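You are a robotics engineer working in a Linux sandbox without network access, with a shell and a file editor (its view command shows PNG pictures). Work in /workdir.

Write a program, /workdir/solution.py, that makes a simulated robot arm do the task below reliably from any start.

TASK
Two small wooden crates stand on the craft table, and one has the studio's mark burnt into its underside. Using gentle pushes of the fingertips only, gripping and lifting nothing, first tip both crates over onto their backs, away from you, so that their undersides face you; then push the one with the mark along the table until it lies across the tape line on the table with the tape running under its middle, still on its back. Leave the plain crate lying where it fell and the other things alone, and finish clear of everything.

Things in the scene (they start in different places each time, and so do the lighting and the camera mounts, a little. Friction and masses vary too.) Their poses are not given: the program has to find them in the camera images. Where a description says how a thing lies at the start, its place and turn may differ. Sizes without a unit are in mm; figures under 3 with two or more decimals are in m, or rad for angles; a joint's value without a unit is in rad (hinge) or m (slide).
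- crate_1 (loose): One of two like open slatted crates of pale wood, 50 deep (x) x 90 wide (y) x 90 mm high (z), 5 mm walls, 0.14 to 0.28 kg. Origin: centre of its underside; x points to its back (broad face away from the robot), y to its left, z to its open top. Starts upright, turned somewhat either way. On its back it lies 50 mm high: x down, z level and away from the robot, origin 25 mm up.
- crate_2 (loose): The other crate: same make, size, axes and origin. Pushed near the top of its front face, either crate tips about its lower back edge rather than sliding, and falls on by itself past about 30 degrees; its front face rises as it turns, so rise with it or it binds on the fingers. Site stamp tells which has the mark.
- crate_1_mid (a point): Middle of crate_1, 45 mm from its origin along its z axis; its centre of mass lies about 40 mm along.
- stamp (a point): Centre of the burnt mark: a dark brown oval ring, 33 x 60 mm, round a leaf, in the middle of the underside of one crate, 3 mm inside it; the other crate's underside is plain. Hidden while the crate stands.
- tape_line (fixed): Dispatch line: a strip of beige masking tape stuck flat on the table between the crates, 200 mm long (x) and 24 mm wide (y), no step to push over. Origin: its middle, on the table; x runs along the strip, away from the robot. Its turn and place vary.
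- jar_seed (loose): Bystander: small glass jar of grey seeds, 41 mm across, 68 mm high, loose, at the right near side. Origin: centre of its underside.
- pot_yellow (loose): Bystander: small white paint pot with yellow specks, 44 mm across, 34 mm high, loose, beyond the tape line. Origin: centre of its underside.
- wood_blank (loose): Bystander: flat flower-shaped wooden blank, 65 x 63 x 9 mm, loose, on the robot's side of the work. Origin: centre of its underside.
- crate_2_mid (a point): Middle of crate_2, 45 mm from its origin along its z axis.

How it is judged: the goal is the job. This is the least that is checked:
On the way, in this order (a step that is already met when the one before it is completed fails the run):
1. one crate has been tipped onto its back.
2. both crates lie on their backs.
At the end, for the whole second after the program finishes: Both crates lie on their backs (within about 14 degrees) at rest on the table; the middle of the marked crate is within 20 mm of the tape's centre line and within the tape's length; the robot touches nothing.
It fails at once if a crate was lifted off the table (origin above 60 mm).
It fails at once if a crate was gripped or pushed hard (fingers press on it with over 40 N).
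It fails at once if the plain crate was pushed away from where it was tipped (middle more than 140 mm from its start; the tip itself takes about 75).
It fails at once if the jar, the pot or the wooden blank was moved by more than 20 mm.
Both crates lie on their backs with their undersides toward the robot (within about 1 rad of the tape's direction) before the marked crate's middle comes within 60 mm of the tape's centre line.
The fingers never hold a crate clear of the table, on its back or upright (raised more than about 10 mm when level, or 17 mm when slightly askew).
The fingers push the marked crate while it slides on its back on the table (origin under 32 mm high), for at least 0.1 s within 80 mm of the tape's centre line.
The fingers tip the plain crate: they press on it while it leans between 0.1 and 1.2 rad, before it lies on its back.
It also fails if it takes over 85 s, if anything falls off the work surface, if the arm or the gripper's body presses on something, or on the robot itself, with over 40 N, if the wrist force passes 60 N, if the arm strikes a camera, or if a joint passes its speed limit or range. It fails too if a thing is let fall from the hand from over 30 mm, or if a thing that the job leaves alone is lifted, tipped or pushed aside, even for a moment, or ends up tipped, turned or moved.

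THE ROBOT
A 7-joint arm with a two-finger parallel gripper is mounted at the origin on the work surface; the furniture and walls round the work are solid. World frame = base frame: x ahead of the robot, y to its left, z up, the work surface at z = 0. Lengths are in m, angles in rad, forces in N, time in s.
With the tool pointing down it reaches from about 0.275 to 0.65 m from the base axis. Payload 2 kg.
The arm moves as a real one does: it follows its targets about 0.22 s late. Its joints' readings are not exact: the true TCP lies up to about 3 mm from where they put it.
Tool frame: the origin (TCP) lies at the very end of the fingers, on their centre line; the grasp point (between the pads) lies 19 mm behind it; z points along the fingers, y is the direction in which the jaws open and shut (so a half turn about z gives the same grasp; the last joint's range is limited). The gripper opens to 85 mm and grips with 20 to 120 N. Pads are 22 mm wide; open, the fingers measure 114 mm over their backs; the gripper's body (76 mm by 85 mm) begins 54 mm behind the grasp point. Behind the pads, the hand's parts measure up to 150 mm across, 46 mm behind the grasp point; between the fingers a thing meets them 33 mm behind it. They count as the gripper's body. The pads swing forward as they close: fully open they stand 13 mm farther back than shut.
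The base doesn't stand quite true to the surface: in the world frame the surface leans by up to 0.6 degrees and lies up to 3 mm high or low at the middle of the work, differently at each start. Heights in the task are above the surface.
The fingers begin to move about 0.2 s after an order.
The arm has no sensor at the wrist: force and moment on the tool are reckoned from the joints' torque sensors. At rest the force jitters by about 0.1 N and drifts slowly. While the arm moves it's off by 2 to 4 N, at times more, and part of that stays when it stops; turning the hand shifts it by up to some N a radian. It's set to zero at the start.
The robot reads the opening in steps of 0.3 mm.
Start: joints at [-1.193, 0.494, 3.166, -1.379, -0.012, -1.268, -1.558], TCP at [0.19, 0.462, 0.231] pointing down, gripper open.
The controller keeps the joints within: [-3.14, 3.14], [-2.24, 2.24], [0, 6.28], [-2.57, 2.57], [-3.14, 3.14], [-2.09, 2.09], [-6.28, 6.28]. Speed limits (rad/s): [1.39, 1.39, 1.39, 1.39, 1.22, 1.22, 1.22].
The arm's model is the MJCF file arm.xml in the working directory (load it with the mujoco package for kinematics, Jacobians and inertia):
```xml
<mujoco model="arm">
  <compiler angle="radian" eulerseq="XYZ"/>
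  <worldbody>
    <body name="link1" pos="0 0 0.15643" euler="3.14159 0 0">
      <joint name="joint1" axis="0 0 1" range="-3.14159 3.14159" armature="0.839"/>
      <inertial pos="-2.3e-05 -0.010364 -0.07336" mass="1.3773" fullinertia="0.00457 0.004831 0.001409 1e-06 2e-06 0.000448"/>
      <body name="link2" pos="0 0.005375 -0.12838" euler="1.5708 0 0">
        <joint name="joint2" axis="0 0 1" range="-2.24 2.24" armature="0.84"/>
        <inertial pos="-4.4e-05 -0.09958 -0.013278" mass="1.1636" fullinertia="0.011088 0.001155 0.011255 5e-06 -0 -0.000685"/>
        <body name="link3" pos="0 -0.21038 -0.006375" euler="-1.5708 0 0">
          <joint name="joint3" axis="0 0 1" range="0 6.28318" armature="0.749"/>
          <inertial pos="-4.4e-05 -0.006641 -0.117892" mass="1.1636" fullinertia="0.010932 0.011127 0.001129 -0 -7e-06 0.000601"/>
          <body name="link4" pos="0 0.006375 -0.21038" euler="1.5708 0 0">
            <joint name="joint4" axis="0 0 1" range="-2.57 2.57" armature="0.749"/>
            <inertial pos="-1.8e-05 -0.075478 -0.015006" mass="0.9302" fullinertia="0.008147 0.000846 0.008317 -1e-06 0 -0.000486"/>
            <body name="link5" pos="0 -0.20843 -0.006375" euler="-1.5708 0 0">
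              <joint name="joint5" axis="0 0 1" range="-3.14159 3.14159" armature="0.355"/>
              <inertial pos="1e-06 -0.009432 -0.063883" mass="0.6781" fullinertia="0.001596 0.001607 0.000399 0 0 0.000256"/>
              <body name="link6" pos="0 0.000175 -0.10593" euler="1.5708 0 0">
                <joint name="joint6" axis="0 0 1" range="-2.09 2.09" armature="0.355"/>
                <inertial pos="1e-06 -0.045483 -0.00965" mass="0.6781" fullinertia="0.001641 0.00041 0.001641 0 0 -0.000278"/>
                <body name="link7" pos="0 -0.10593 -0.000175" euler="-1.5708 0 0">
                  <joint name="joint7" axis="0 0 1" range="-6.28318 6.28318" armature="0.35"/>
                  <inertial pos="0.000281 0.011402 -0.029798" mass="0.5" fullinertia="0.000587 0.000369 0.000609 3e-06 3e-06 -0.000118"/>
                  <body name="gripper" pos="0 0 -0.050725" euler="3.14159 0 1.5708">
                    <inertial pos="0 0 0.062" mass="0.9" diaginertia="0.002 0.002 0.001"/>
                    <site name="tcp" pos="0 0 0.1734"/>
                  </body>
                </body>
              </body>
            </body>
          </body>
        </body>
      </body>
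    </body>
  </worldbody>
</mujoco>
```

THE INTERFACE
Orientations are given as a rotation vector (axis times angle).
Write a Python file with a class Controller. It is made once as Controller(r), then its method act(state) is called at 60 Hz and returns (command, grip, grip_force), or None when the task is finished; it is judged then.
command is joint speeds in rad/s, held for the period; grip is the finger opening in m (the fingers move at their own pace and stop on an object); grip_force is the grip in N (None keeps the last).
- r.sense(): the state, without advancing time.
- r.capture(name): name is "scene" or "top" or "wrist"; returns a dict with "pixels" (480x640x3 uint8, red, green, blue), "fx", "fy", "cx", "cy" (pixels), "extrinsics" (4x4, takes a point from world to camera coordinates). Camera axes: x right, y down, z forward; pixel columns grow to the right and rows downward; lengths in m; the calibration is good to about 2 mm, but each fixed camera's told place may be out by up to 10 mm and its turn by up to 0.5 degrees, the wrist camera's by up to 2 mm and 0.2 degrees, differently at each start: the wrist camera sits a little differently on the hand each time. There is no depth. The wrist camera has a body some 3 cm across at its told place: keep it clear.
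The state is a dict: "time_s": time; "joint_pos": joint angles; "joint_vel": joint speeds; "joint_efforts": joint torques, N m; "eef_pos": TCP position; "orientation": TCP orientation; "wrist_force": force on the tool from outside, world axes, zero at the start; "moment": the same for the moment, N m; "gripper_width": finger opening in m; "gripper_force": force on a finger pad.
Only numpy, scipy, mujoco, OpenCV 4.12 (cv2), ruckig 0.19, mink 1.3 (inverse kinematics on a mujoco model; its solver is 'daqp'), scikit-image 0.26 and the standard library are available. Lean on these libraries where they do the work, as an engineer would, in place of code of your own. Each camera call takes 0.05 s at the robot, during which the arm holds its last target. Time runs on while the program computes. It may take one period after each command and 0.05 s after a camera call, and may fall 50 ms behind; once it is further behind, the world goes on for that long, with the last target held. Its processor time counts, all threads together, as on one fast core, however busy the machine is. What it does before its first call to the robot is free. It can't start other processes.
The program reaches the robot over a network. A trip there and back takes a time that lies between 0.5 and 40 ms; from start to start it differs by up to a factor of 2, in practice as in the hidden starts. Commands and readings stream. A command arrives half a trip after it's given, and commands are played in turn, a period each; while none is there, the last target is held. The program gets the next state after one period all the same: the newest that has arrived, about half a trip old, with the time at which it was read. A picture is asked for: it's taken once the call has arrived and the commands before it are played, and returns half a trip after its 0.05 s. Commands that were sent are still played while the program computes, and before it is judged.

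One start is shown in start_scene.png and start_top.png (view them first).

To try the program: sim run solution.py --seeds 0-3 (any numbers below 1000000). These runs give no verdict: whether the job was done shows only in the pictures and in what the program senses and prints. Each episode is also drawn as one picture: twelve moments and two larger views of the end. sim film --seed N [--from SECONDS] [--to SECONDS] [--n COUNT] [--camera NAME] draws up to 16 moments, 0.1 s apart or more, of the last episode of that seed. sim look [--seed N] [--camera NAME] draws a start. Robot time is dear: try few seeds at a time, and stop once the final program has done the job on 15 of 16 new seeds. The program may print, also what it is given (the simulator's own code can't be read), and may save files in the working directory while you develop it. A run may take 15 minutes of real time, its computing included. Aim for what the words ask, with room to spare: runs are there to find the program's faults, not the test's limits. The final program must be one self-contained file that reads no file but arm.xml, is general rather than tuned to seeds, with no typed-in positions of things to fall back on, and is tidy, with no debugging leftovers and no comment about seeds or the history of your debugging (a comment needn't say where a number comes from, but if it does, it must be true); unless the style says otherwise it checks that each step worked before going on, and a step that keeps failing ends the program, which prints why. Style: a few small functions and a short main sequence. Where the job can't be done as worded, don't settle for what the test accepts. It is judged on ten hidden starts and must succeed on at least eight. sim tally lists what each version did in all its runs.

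View /workdir/start_scene.png

View /workdir/start_top.png

```bash
cd /workdir; ls -la; sim --help; sim run --help; sim look --help; sim film --help; nproc; python -V
```

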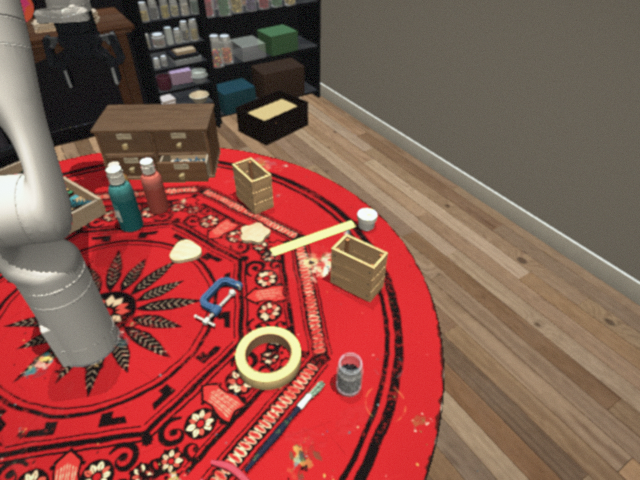

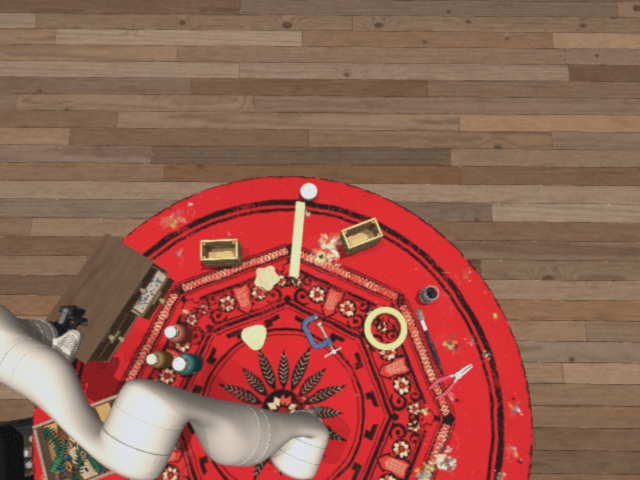

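```text
total 992
drwxr-xr-x  3 agent agent   4096 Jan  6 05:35 .
drwxr-xr-x 23 root  root    4096 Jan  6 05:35 ..
-rw-r--r--  1 agent agent   2524 Jan  1  1970 arm.xml
drwxr-xr-x  2 agent agent   4096 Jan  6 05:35 pics
-rw-r--r--  1 agent agent 544130 Jan  1  1970 start_scene.png
-rw-r--r--  1 agent agent 452342 Jan  1  1970 start_top.png
usage: sim [-h] {run,look,film,tally} ...

positional arguments:
  {run,look,film,tally}

options:
  -h, --help            show this help message and exit
usage: sim run [-h] [--seeds SEEDS] [--film] program

positional arguments:
  program

options:
  -h, --help     show this help message and exit
  --seeds SEEDS
  --film
usage: sim look [-h] [--seed SEED] [--camera CAMERA]

options:
  -h, --help       show this help message and exit
  --seed SEED
  --camera CAMERA
usage: sim film [-h] [--seed SEED] [--from START] [--to STOP] [--n N]
                [--camera CAMERA]

options:
  -h, --help       show this help message and exit
  --seed SEED
  --from START
  --to STOP
  --n N
  --camera CAMERA
4
Python 3.13.15
```

```bash
cd /workdir; for s in 1 2 3 4 5 6; do sim look --seed $s --camera top; done; sim look --seed 1 --camera wrist; sim look --seed 1; ls pics; sim tally
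```

```text
picture: /workdir/pics/look_1.png
picture: /workdir/pics/look_2.png
picture: /workdir/pics/look_3.png
picture: /workdir/pics/look_4.png
picture: /workdir/pics/look_5.png
picture: /workdir/pics/look_6.png
picture: /workdir/pics/look_7.png
picture: /workdir/pics/look_8.png
look_1.png
look_2.png
look_3.png
look_4.png
look_5.png
look_6.png
look_7.png
look_8.png
no runs yet
```

```bash
cd /workdir; python -c "
import cv2,numpy as np
ims=[cv2.imread(f'pics/look_{i}.png') for i in range(1,9)]
print([i.shape for i in ims])
c=[cv2.resize(i[150:400,130:480],None,fx=1.8,fy=1.8,interpolation=cv2.INTER_CUBIC) for i in ims[:6]]
cv2.imwrite('m.png',np.vstack([np.hstack(c[:3]),np.hstack(c[3:])]))
cv2.imwrite('m2.png',np.hstack(ims[6:]))
"
```

View /workdir/m.png

View /workdir/m2.png

```text
[(480, 640, 3), (480, 640, 3), (480, 640, 3), (480, 640, 3), (480, 640, 3), (480, 640, 3), (480, 640, 3), (480, 640, 3)]
```

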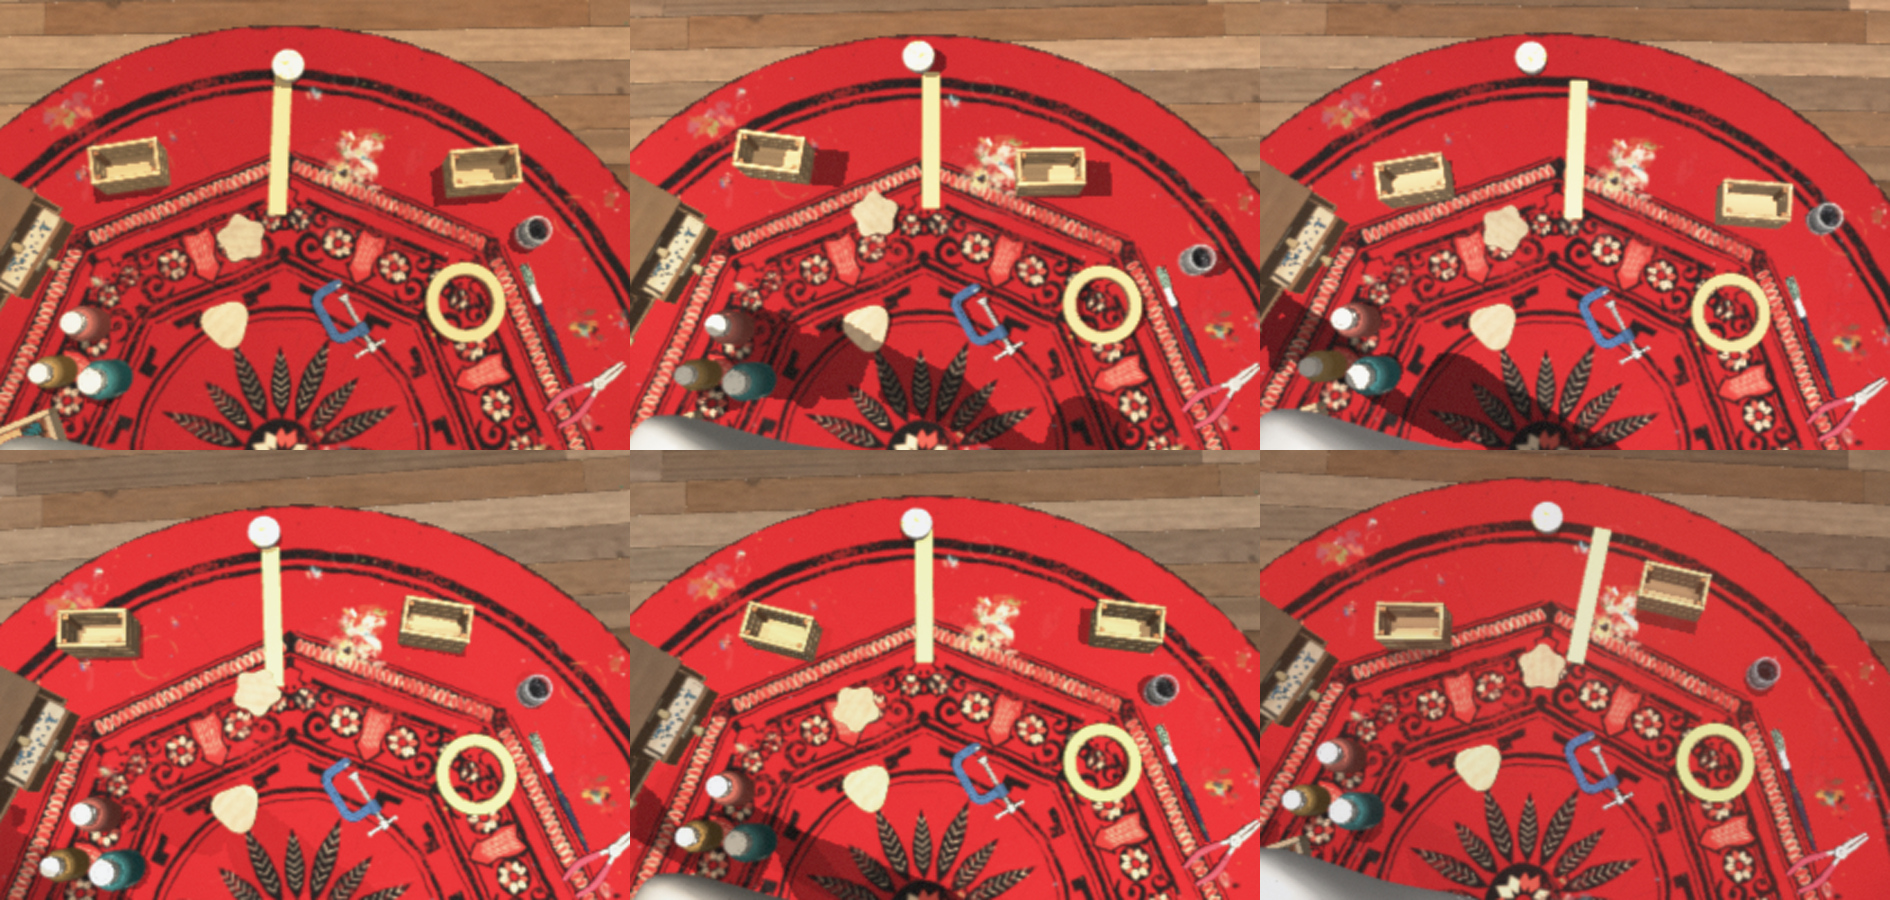

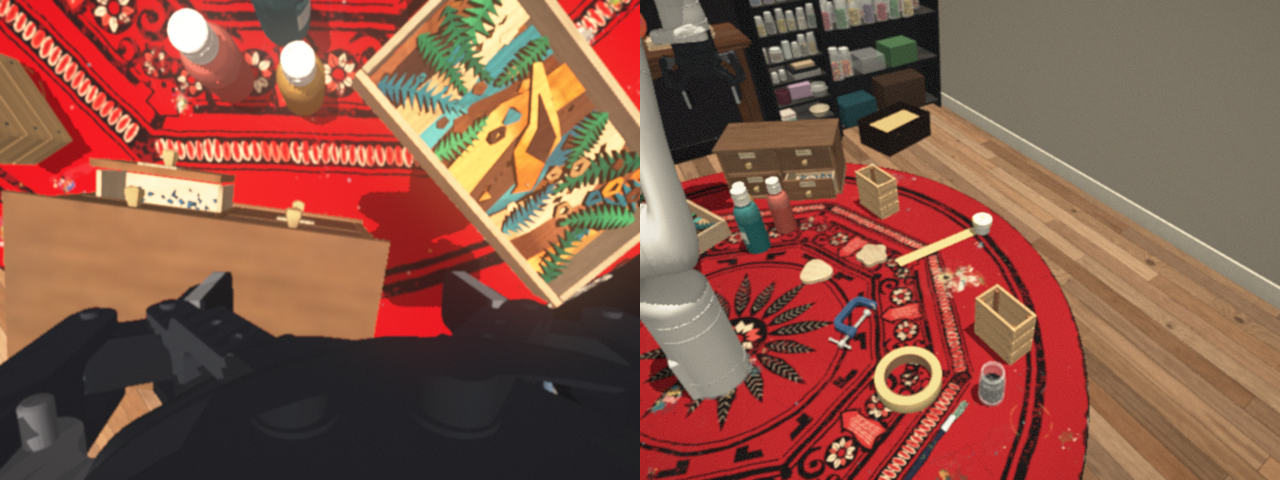

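```bash
cd /workdir; mkdir -p d; cat > probe0.py <<'E'
import numpy as np, pickle, time, os
class Controller:
    def __init__(s,r):
        s.r=r
        st=r.sense(); print(st)
        d={n:r.capture(n) for n in ('top','scene','wrist')}; d['st']=st
        pickle.dump(d,open('d/p0_%d.pkl'%(time.time()*1000),'wb'))
        np.set_printoptions(precision=4,suppress=True)
        for n in ('top','scene','wrist'):
            print(n,{k:v for k,v in d[n].items() if k not in('pixels','extrinsics')}); print(np.linalg.inv(d[n]['extrinsics']))
    def act(s,st): return None
E
sim run probe0.py --seeds 1; ls d
python -c "
import mujoco,numpy as np,pickle,glob
np.set_printoptions(precision=4,suppress=True)
d=pickle.load(open(glob.glob('d/p0*')[0],'rb'))
m=mujoco.MjModel.from_xml_path('arm.xml');D=mujoco.MjData(m);D.qpos[:]=d['st']['joint_pos'];mujoco.mj_forward(m,D)
T=np.eye(4);T[:3,:3]=D.site_xmat[0].reshape(3,3);T[:3,3]=D.site_xpos[0];print(T)
print(np.linalg.inv(T)@np.linalg.inv(d['wrist']['extrinsics']));print(D.xpos)
"
```

```text
seed 1: ran (1.51 s)
  peaks (forces smoothed over 0.04 s; joint_speed as a share of its limit): {'wrist_N': 0.01, 'joint_speed': 0.0}
  printed:
    {'time_s': 0.0, 'joint_pos': array([-1.19329862,  0.49450584,  3.16590161, -1.37900405, -0.01209877,
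           -1.26829464, -1.55810351]), 'joint_vel': array([-0.00157679, -0.00025156,  0.00218425,  0.00077688,  0.00119518,
            0.00249051,  0.00108865]), 'joint_efforts': array([  0.10359835, -18.04439842,  -0.02513541,   8.63633117,
             0.04746167,   0.09277521,   0.03748643]), 'eef_pos': array([0.18999135, 0.46246933, 0.23129123]), 'orientation': array([ 2.60959142e+00,  1.74913510e+00, -1.00254734e-04]), 'wrist_force': array([0., 0., 0.]), 'moment': array([ 0.00460898, -0.01054512,  0.00311988]), 'gripper_force': 0.0, 'gripper_width': 0.085466}
    top {'fx': 541.0221533143041, 'fy': 541.0221533143041, 'cx': 315.2502032847617, 'cy': 232.61445365858026}
    [[-0.0188 -0.9826  0.1848  0.1965]
     [-0.9998  0.0183 -0.0046 -0.0093]
     [ 0.0012 -0.1848 -0.9828  1.338 ]
     [ 0.      0.      0.      1.    ]]
    scene {'fx': 456.3447899767482, 'fy': 456.3447899767482, 'cx': 320.1276437359045, 'cy': 236.2745229789322}
    [[ 0.8097 -0.3839  0.4439  0.0765]
     [-0.5868 -0.5172  0.623  -0.5821]
     [-0.0096 -0.7649 -0.6441  0.6464]
     [ 0.      0.      0.      1.    ]]
    wrist {'fx': 360.29635732051474, 'fy': 360.29635732051474, 'cx': 314.26303073122426, 'cy': 241.09758321373246}
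    [[-0.9251  0.373   0.0708  0.1811]
     [ 0.3797  0.9095  0.1695  0.4142]
     [-0.0012  0.1837 -0.983   0.3855]
     [ 0.      0.      0.      1.    ]]
1 run
p0_1799213770820.pkl
[[ 0.38    0.925  -0.      0.19  ]
 [ 0.925  -0.38   -0.0001  0.4625]
 [-0.0001 -0.     -1.      0.2313]
 [ 0.      0.      0.      1.    ]]
[[-0.0003  0.983   0.1837 -0.048 ]
 [-1.     -0.0005  0.0011  0.0101]
 [ 0.0012 -0.1837  0.983  -0.1542]
 [ 0.      0.      0.      1.    ]]
[[ 0.      0.      0.    ]
 [ 0.      0.      0.1564]
 [ 0.005  -0.002   0.2848]
 [ 0.0477  0.0885  0.47  ]
 [ 0.0787  0.1838  0.6551]
 [ 0.1507  0.3693  0.5929]
 [ 0.1902  0.4624  0.5613]
 [ 0.19    0.4625  0.4554]
 [ 0.19    0.4625  0.4047]]
```

```bash
cd /workdir; for s in $(seq 10 39); do sim look --seed $s --camera top >/dev/null; done; ls pics | wc -l; python -c "
import cv2,numpy as np
ims=[cv2.imread(f'pics/look_{i}.png') for i in range(9,39)]
c=[i[160:330,150:470] for i in ims]
cv2.imwrite('m.png',np.vstack([np.hstack(c[i:i+5]) for i in range(0,30,5)]))
o=[]
for i in ims[:6]:
    f=cv2.GaussianBlur(i[160:330,150:470].astype(np.float32),(0,0),.6);B,G,R=cv2.split(f)
    y=(G-B)/(G+B+20)
    o.append(cv2.resize(np.clip(y*800,0,255).astype(np.uint8),None,fx=2,fy=2))
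cv2.imwrite('m2.png',np.vstack([np.hstack(o[i:i+2]) for i in range(0,6,2)]))
"
```

View /workdir/m.png

View /workdir/m2.png

```text
38
```

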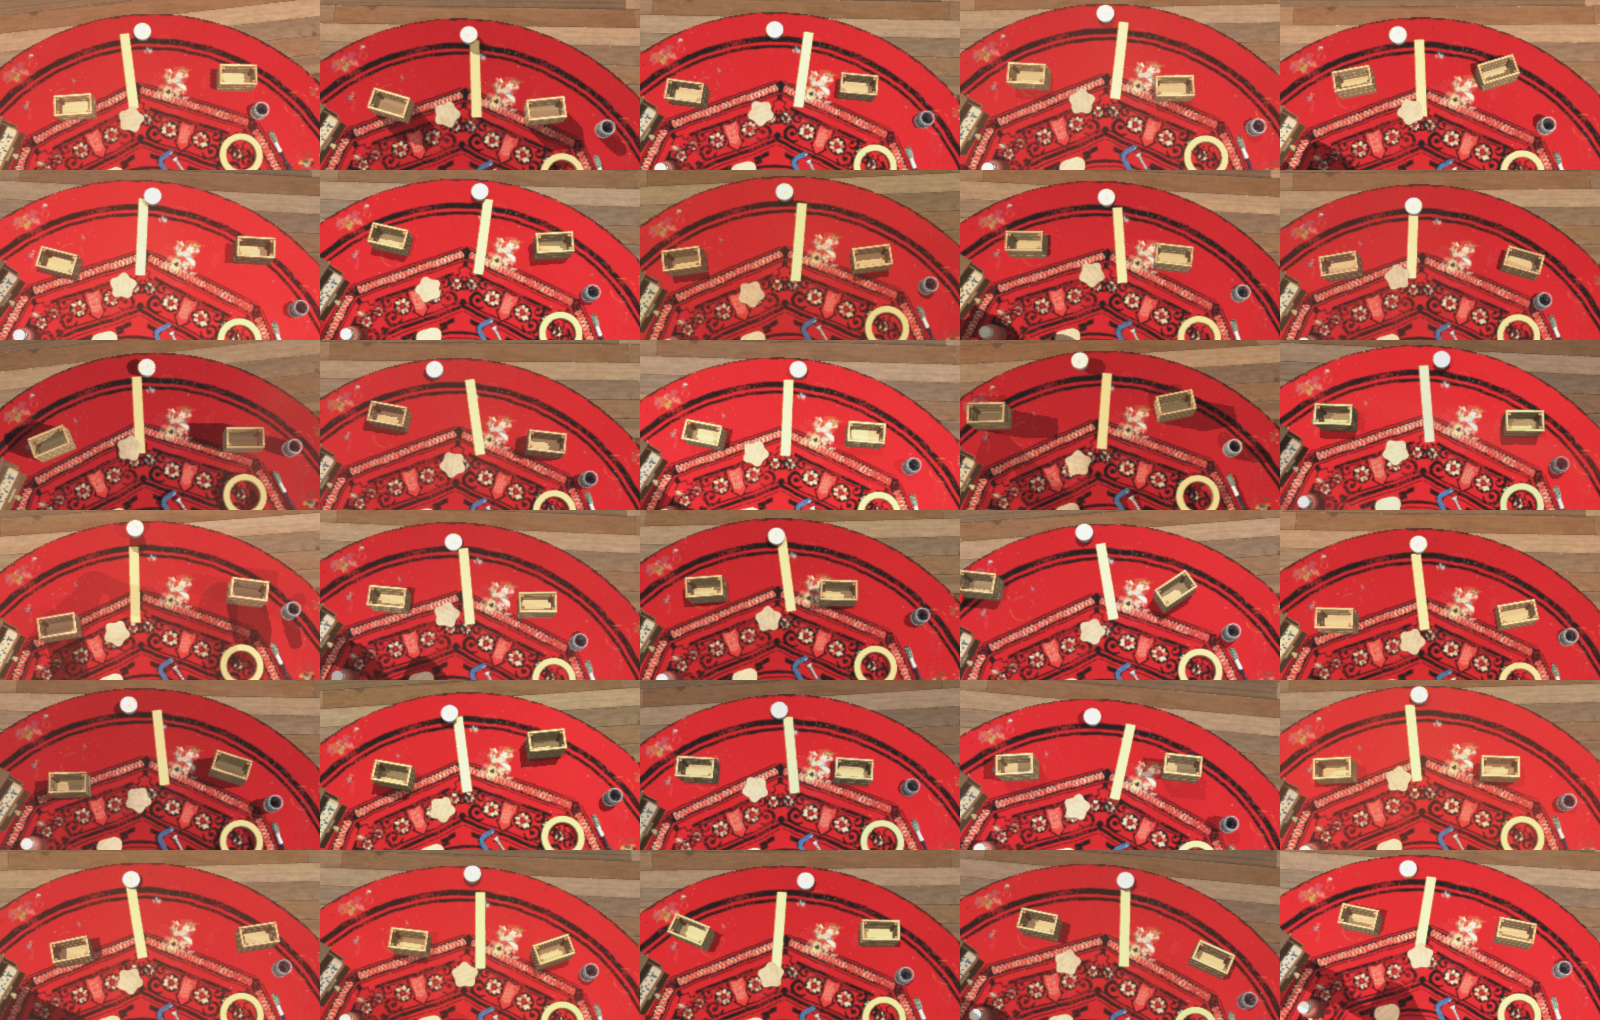

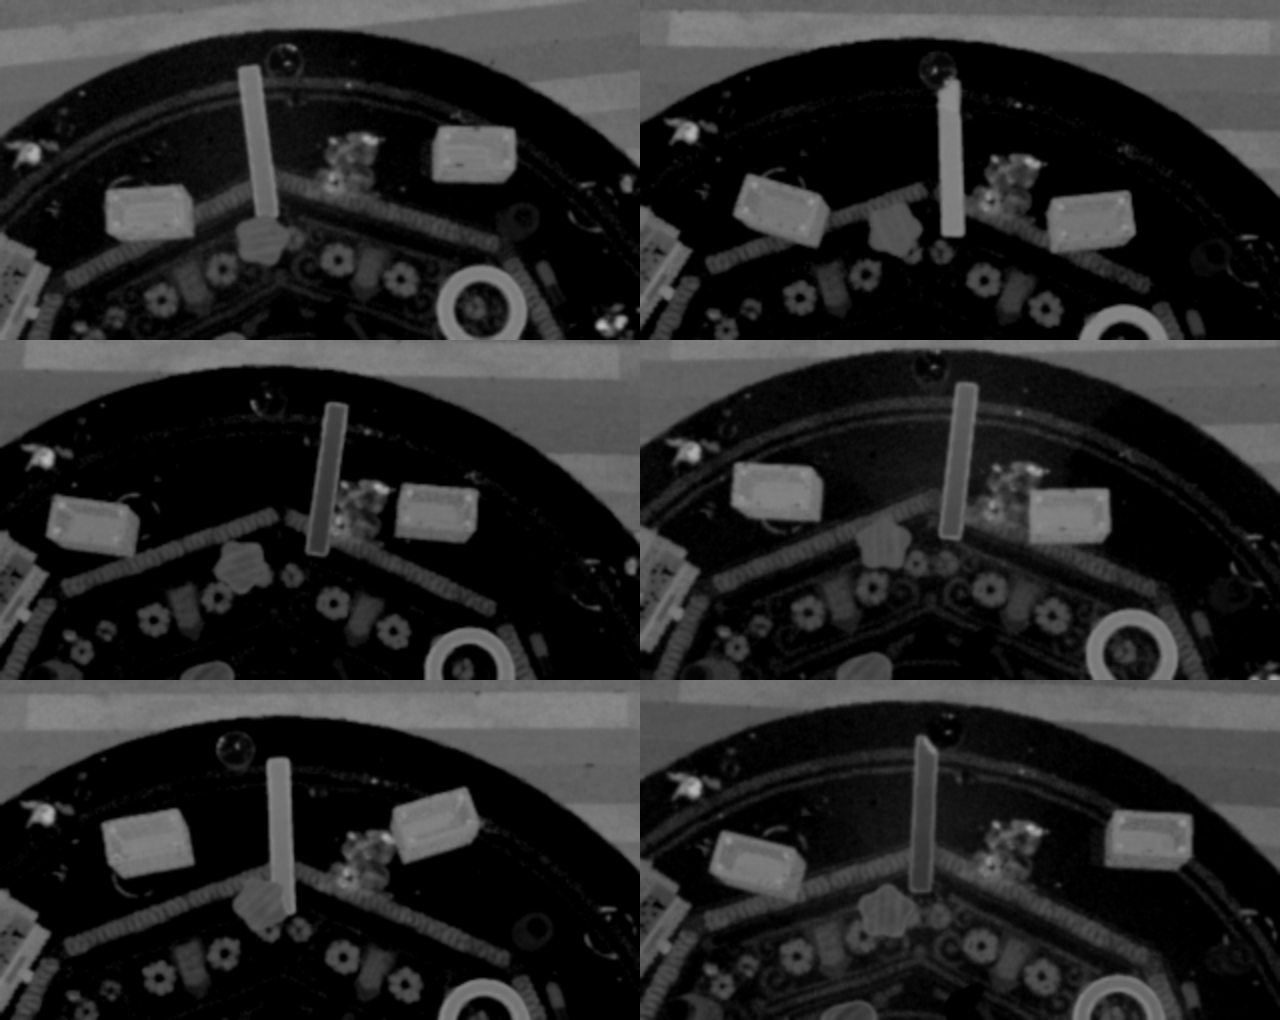

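```bash
cd /workdir; cat > vis.py <<'E'
import cv2
import numpy as np
from scipy.ndimage import map_coordinates
from scipy.optimize import least_squares

def turn(yaw):
    c, s = np.cos(yaw), np.sin(yaw)
    return np.array([[c, -s, 0], [s, c, 0], [0, 0, 1]])

def place(points, pose):
    return points @ turn(pose[2]).T + [pose[0], pose[1], 0]

def box(x, y, z):
    return np.array([[i*x/2, j*y/2, k*z] for i in (-1, 1) for j in (-1, 1) for k in (0, 1)])

def cylinder(d, z):
    a = np.linspace(0, 2*np.pi, 16, endpoint=False)
    return np.array([[d/2*np.cos(t), d/2*np.sin(t), k*z] for t in a for k in (0, 1)])

STANDING, LYING, TAPE = box(.05,.09,.09), box(.09,.09,.05), box(.2,.024,0)
BLANK, POT, JAR = cylinder(.062,.009), cylinder(.044,.034), cylinder(.041,.068)

class View:
    def __init__(self, shot):
        k = np.array([[shot["fx"], 0, shot["cx"]], [0, shot["fy"], shot["cy"]], [0, 0, 1]])
        self.matrix = k @ np.asarray(shot["extrinsics"])[:3]
        r, g, b = cv2.split(cv2.GaussianBlur(shot["pixels"].astype(np.float32), (0, 0), 0.6))
        not_red = np.clip((g / (r + 10) - 0.35) / 0.3, 0, 1)
        yellow = (g - b) / (g + b + 20)
        self.grey = (r + g + b) / 3
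        self.wood = not_red * np.clip(yellow / 0.14, 0, 1)
        self.pale = not_red * np.clip((g - 70) / 70, 0, 1)
        self.neutral = not_red * np.clip((0.1 - yellow) / 0.05, 0, 1)
        self.white = self.pale*self.neutral

    def project(self, points):
        p = points @ self.matrix[:, :3].T + self.matrix[:, 3]
        return p[..., :2] / p[..., 2:]

def sample(image, pixels):
    return map_coordinates(image, [pixels[..., 1], pixels[..., 0]], order=1, mode="nearest")

def search(view, image, shape, centre, reach, yaws):
    cell, rim = 0.0025, 4
    half = int(np.linalg.norm(shape, axis=1).max() / cell) + rim+2
    n = int(reach / cell) + half
    grid = np.array([[cell, 0, centre[0] - n*cell], [0, cell, centre[1] - n*cell], [0, 0, shape[:, 2].mean()], [0, 0, 1]])
    to_image = view.matrix @ grid
    flat = cv2.warpPerspective(image, to_image, (2*n+1, 2*n+1), flags=cv2.INTER_LINEAR | cv2.WARP_INVERSE_MAP)
    best = (-1, None)
    for yaw in yaws:
        pixels = view.project(place(shape, [centre[0], centre[1], yaw]))
        cells = cv2.perspectiveTransform(pixels[None], np.linalg.inv(to_image))[0] - n + half
        inside = np.zeros((2*half+1, 2*half+1), np.float32)
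        cv2.fillConvexPoly(inside, cv2.convexHull(np.round(cells).astype(np.int32)), 1)
        around = cv2.dilate(inside, np.ones((2*rim+1, 2*rim+1))) - inside
        scores = cv2.matchTemplate(flat, inside/inside.sum() - around/around.sum(), cv2.TM_CCORR)
        _, score, _, cell_at = cv2.minMaxLoc(scores)
        if score > best[0]:
            best = score, np.r_[centre[:2] + (np.array(cell_at) + half - n)*cell, yaw]
    return best

def outline(view, shape, pose):
    pixels = view.project(place(shape, pose))
    hull = cv2.convexHull(pixels.astype(np.float32), returnPoints=False)[:, 0]
    points, normals = [], []
    for a, b in zip(hull, np.roll(hull, -1)):
        edge = pixels[b] - pixels[a]
        length = np.linalg.norm(edge)
        for t in np.arange(2, length - 2, 2.0) / length:
            points.append(shape[a] + t*(shape[b] - shape[a]))
            normals.append([edge[1]/length, -edge[0]/length])
    return np.array(points), np.array(normals)

def fit(view, image, shape, pose):
    for reach in (8, 4, 3):
        points, normals = outline(view, shape, pose)
        pixels = view.project(place(points, pose))
        steps = np.arange(-reach-2, reach+2.1, 0.25)
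        profile = sample(image, pixels[:, None] + steps[:, None]*normals[:, None])
        drop = sum(profile[:, 8-k:len(steps)-8-k] - profile[:, 8+k:len(steps)-8+k] for k in (2,4,6,8))/4
        edges = pixels + steps[8+drop.argmax(1), None]*normals
        clear = drop.max(1) > 0.3
        def misses(p):
            return ((view.project(place(points, p)) - edges)*normals).sum(1)[clear]
        if clear.sum() < 10:
            return 0.0, pose
        start=pose
        pose = least_squares(lambda p: np.r_[misses(p), (p-start)*[100,100,1]], pose, loss="soft_l1" , x_scale=[.001, .001, .02], max_nfev=12).x
    return (np.abs(misses(pose)) < 2).sum()/len(points), pose
E
cat > t1.py <<'E'
from vis import *
import pickle,glob,time
np.set_printoptions(precision=3,suppress=True,linewidth=200)
d=pickle.load(open(glob.glob('d/p0*')[0],'rb'))['top']
out=[];res=[]
for i in list(range(1,7))+list(range(9,39)):
    im=cv2.imread(f'pics/look_{i}.png'); s=dict(d,pixels=im[...,::-1]); t0=time.process_time(); v=View(s)
    st,t=search(v,v.pale,TAPE,np.array([.5,0]),.2,np.arange(-.5,.51,.05)); ft,t=fit(v,v.pale,TAPE,t)
    r=[(TAPE,t)];sc=[st,ft]
    for side in (1,-1):
        c=place(np.array([-.05,side*.22,0]),t)
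        s1,p=search(v,v.wood,STANDING,c,.15,np.arange(-.8,.81,.1)); f,p=fit(v,v.wood,STANDING,p); r.append((STANDING,p)); sc+=[s1,f]
    for sh,img,c,re in((BLANK,v.pale,(-.12,0),.12),(POT,v.white,(.12,0),.12),(JAR,v.neutral,(-.12,-.35),.12)):
        s1,p=search(v,img,sh,place(np.r_[c,0],t),re,[0]); r.append((sh,p)); sc.append(s1)
    print(i,np.array(sc),np.concatenate([p if k<3 else p[:2] for k,(_,p) in enumerate(r)]),round(time.process_time()-t0,2))
    res.append([p for _,p in r])
    big=cv2.resize(im,None,fx=2,fy=2)
    for sh,p in r: cv2.polylines(big,[cv2.convexHull(np.round(v.project(place(sh,p))*2+.5).astype(np.int32))],True,(255,255,0),1)
    out.append(big[330:650,300:960])
res=np.array(res);np.save('d/layouts.npy',res);print(res.min(0),res.max(0),sep='\n')
cv2.imwrite('m.png',np.vstack([np.hstack(out[i:i+3]) for i in range(0,18,3)]))
cv2.imwrite('m2.png',np.vstack([np.hstack(out[i:i+3]) for i in range(18,36,3)]))
E
python t1.py
```

View /workdir/m2.png

```text
1 [0.794 0.939 0.894 1.    0.902 1.    0.831 0.702 0.779] [ 0.456  0.06  -0.055  0.422  0.26   0.126  0.406 -0.213  0.084  0.327  0.114  0.566  0.046  0.325 -0.28 ] 0.05
2 [0.784 0.95  0.876 1.    0.767 1.    0.714 0.759 0.741] [ 0.464  0.031 -0.016  0.434  0.241 -0.17   0.407 -0.129  0.009  0.357  0.108  0.579  0.046  0.286 -0.325] 0.05
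3 [0.845 0.976 0.756 0.966 0.822 1.    0.83  0.775 0.737] [ 0.45   0.01  -0.058  0.401  0.226  0.134  0.361 -0.226 -0.077  0.337  0.109  0.58   0.071  0.342 -0.323] 0.05
4 [0.724 0.838 0.82  0.966 0.883 1.    0.566 0.743 0.726] [ 0.47   0.072  0.026  0.4    0.301 -0.006  0.403 -0.15  -0.173  0.318  0.089  0.542  0.08   0.312 -0.281] 0.05
5 [0.77  0.9   0.834 1.    0.869 1.    0.813 0.722 0.667] [ 0.46   0.041 -0.007  0.4    0.231 -0.279  0.399 -0.233 -0.137  0.297  0.134  0.555  0.05   0.312 -0.276] 0.05
6 [0.714 0.902 0.752 0.983 0.731 1.    0.796 0.745 0.619] [ 0.455 -0.008 -0.224  0.407  0.227 -0.039  0.449 -0.121 -0.233  0.353  0.058  0.564  0.048  0.335 -0.238] 0.05
9 [0.77  0.95  0.805 1.    0.877 1.    0.692 0.73  0.703] [ 0.454  0.076  0.117  0.36   0.203  0.047  0.426 -0.187 -0.041  0.332  0.072  0.553  0.043  0.343 -0.24 ] 0.05
10 [0.753 0.878 0.85  1.    0.859 1.    0.711 0.738 0.757] [ 0.435  0.011  0.014  0.364  0.212 -0.321  0.344 -0.155  0.087  0.345  0.081  0.543  0.025  0.3   -0.299] 0.05
11 [0.745 0.875 0.798 1.    0.798 1.    0.738 0.747 0.71 ] [ 0.458 -0.01  -0.165  0.395  0.271 -0.178  0.403 -0.141 -0.103  0.348  0.097  0.559  0.06   0.323 -0.303] 0.05
12 [0.851 0.975 0.892 1.    0.771 1.    0.697 0.798 0.711] [ 0.482 -0.    -0.131  0.436  0.219 -0.08   0.399 -0.13   0.009  0.381  0.095  0.599  0.034  0.302 -0.324] 0.05
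13 [0.729 0.866 0.833 1.    0.786 0.964 0.503 0.773 0.752] [ 0.437  0.048  0.033  0.422  0.206  0.165  0.438 -0.14   0.273  0.355  0.069  0.542  0.102  0.309 -0.256] 0.05
14 [0.77  0.912 0.796 0.983 0.832 1.    0.742 0.774 0.67 ] [ 0.466  0.044 -0.054  0.394  0.241 -0.286  0.418 -0.229 -0.078  0.341  0.091  0.566  0.015  0.275 -0.329] 0.05
15 [0.779 0.887 0.891 1.    0.844 1.    0.77  0.751 0.686] [ 0.466 -0.009 -0.153  0.454  0.216 -0.267  0.431 -0.179  0.04   0.332  0.126  0.577 -0.003  0.314 -0.267] 0.05
16 [0.855 0.988 0.889 1.    0.855 1.    0.815 0.708 0.679] [ 0.452  0.002 -0.099  0.4    0.278  0.106  0.397 -0.172  0.116  0.323  0.121  0.579  0.035  0.331 -0.309] 0.05
17 [0.773 0.939 0.861 1.    0.749 1.    0.687 0.724 0.707] [ 0.445 -0.001  0.049  0.44   0.225 -0.043  0.401 -0.128 -0.135  0.37   0.071  0.564  0.03   0.312 -0.289] 0.05
18 [0.71  0.775 0.764 1.    0.866 1.    0.624 0.695 0.713] [ 0.463  0.067 -0.042  0.387  0.237  0.144  0.387 -0.198 -0.296  0.366  0.105  0.543  0.065  0.294 -0.242] 0.05
19 [0.697 0.878 0.892 1.    0.827 1.    0.578 0.728 0.709] [ 0.445  0.053  0.042  0.37   0.259  0.375  0.37  -0.2   -0.006  0.363  0.07   0.563  0.031  0.35  -0.319] 0.05
20 [0.79  0.927 0.754 1.    0.754 1.    0.796 0.74  0.614] [ 0.44   0.012  0.119  0.435  0.218 -0.219  0.361 -0.157 -0.122  0.321  0.065  0.559  0.111  0.28  -0.26 ] 0.05
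21 [0.782 0.963 0.781 0.982 0.818 1.    0.691 0.768 0.691] [ 0.439  0.031 -0.054  0.39   0.229 -0.23   0.383 -0.158 -0.078  0.351  0.11   0.556  0.002  0.305 -0.267] 0.05
22 [0.843 0.963 0.903 1.    0.859 1.    0.737 0.671 0.775] [ 0.454  0.038 -0.084  0.439  0.315 -0.001  0.455 -0.135  0.185  0.322  0.103  0.581  0.098  0.35  -0.273] 0.05
23 [0.848 0.963 0.875 1.    0.872 1.    0.781 0.766 0.576] [ 0.474  0.032  0.065  0.434  0.252 -0.067  0.411 -0.203 -0.005  0.349  0.109  0.584 -0.007  0.307 -0.285] 0.05
24 [0.855 1.    0.74  0.983 0.83  1.    0.797 0.748 0.751] [ 0.445  0.063  0.016  0.336  0.24   0.151  0.413 -0.213 -0.147  0.323  0.108  0.588  0.06   0.369 -0.317] 0.05
25 [0.779 0.976 0.815 1.    0.833 1.    0.772 0.753 0.679] [ 0.442  0.033  0.073  0.403  0.217 -0.117  0.384 -0.137 -0.007  0.202  0.144  0.552  0.064  0.293 -0.233] 0.05
26 [0.722 0.875 0.857 1.    0.727 0.893 0.792 0.697 0.732] [ 0.476  0.034  0.112  0.428  0.225  0.05   0.414 -0.092 -0.06   0.359  0.078  0.565  0.054  0.356 -0.293] 0.05
27 [0.834 0.887 0.744 0.932 0.849 1.    0.79  0.788 0.699] [ 0.454  0.032  0.148  0.44   0.337 -0.137  0.416 -0.133  0.583  0.328  0.069  0.576  0.087  0.317 -0.269] 0.05
28 [0.753 0.963 0.818 0.983 0.861 1.    0.759 0.706 0.739] [ 0.429  0.049  0.107  0.353  0.246 -0.045  0.359 -0.183  0.163  0.19   0.128  0.546  0.052  0.304 -0.31 ] 0.05
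29 [0.795 0.925 0.858 1.    0.834 1.    0.808 0.736 0.655] [ 0.463 -0.003  0.082  0.366  0.216 -0.001  0.4   -0.17  -0.333  0.331  0.055  0.568  0.077  0.313 -0.274] 0.05
30 [0.77  0.939 0.806 1.    0.854 1.    0.754 0.698 0.701] [ 0.444  0.042  0.11   0.388  0.207 -0.217  0.46  -0.162  0.079  0.307  0.097  0.55   0.076  0.328 -0.319] 0.05
31 [0.748 0.927 0.825 1.    0.757 1.    0.779 0.744 0.677] [ 0.445  0.021  0.072  0.403  0.246 -0.093  0.392 -0.128 -0.082  0.36   0.112  0.557  0.049  0.353 -0.269] 0.05
32 [0.818 0.963 0.87  1.    0.751 0.982 0.823 0.793 0.695] [ 0.427 -0.007 -0.234  0.41   0.247  0.023  0.401 -0.15  -0.126  0.313  0.108  0.539  0.067  0.262 -0.26 ] 0.05
33 [0.809 0.912 0.856 1.    0.839 1.    0.646 0.772 0.628] [ 0.477  0.065  0.092  0.402  0.252  0.028  0.398 -0.144 -0.045  0.385  0.104  0.596  0.049  0.315 -0.304] 0.05
34 [0.768 0.938 0.784 1.    0.858 1.    0.748 0.709 0.713] [ 0.459  0.058  0.149  0.373  0.21   0.177  0.401 -0.235  0.136  0.305  0.076  0.558  0.069  0.325 -0.293] 0.05
35 [0.78  0.902 0.808 1.    0.856 1.    0.769 0.758 0.658] [ 0.431 -0.002 -0.019  0.395  0.167 -0.146  0.366 -0.174  0.311  0.193  0.12   0.573  0.016  0.314 -0.259] 0.05
36 [0.753 0.902 0.863 1.    0.877 1.    0.796 0.739 0.726] [ 0.431  0.052 -0.084  0.422  0.26  -0.424  0.412 -0.193 -0.028  0.192  0.119  0.551 -0.018  0.308 -0.247] 0.05
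37 [0.756 0.878 0.841 1.    0.869 1.    0.439 0.764 0.656] [ 0.437 -0.013 -0.044  0.439  0.193 -0.247  0.347 -0.219 -0.445  0.367 -0.017  0.555 -0.018  0.25  -0.307] 0.05
38 [0.734 0.9   0.837 1.    0.868 1.    0.715 0.763 0.766] [ 0.471  0.036 -0.178  0.452  0.191 -0.234  0.412 -0.183 -0.208  0.363  0.047  0.587  0.077  0.321 -0.292] 0.05
[[ 0.427 -0.013 -0.234]
 [ 0.336  0.167 -0.424]
 [ 0.344 -0.235 -0.445]
 [ 0.19  -0.017  0.   ]
 [ 0.539 -0.018  0.   ]
 [ 0.25  -0.329  0.   ]]
[[ 0.482  0.076  0.149]
 [ 0.454  0.337  0.375]
 [ 0.46  -0.092  0.583]
 [ 0.385  0.144  0.   ]
 [ 0.599  0.111  0.   ]
 [ 0.369 -0.233  0.   ]]
```

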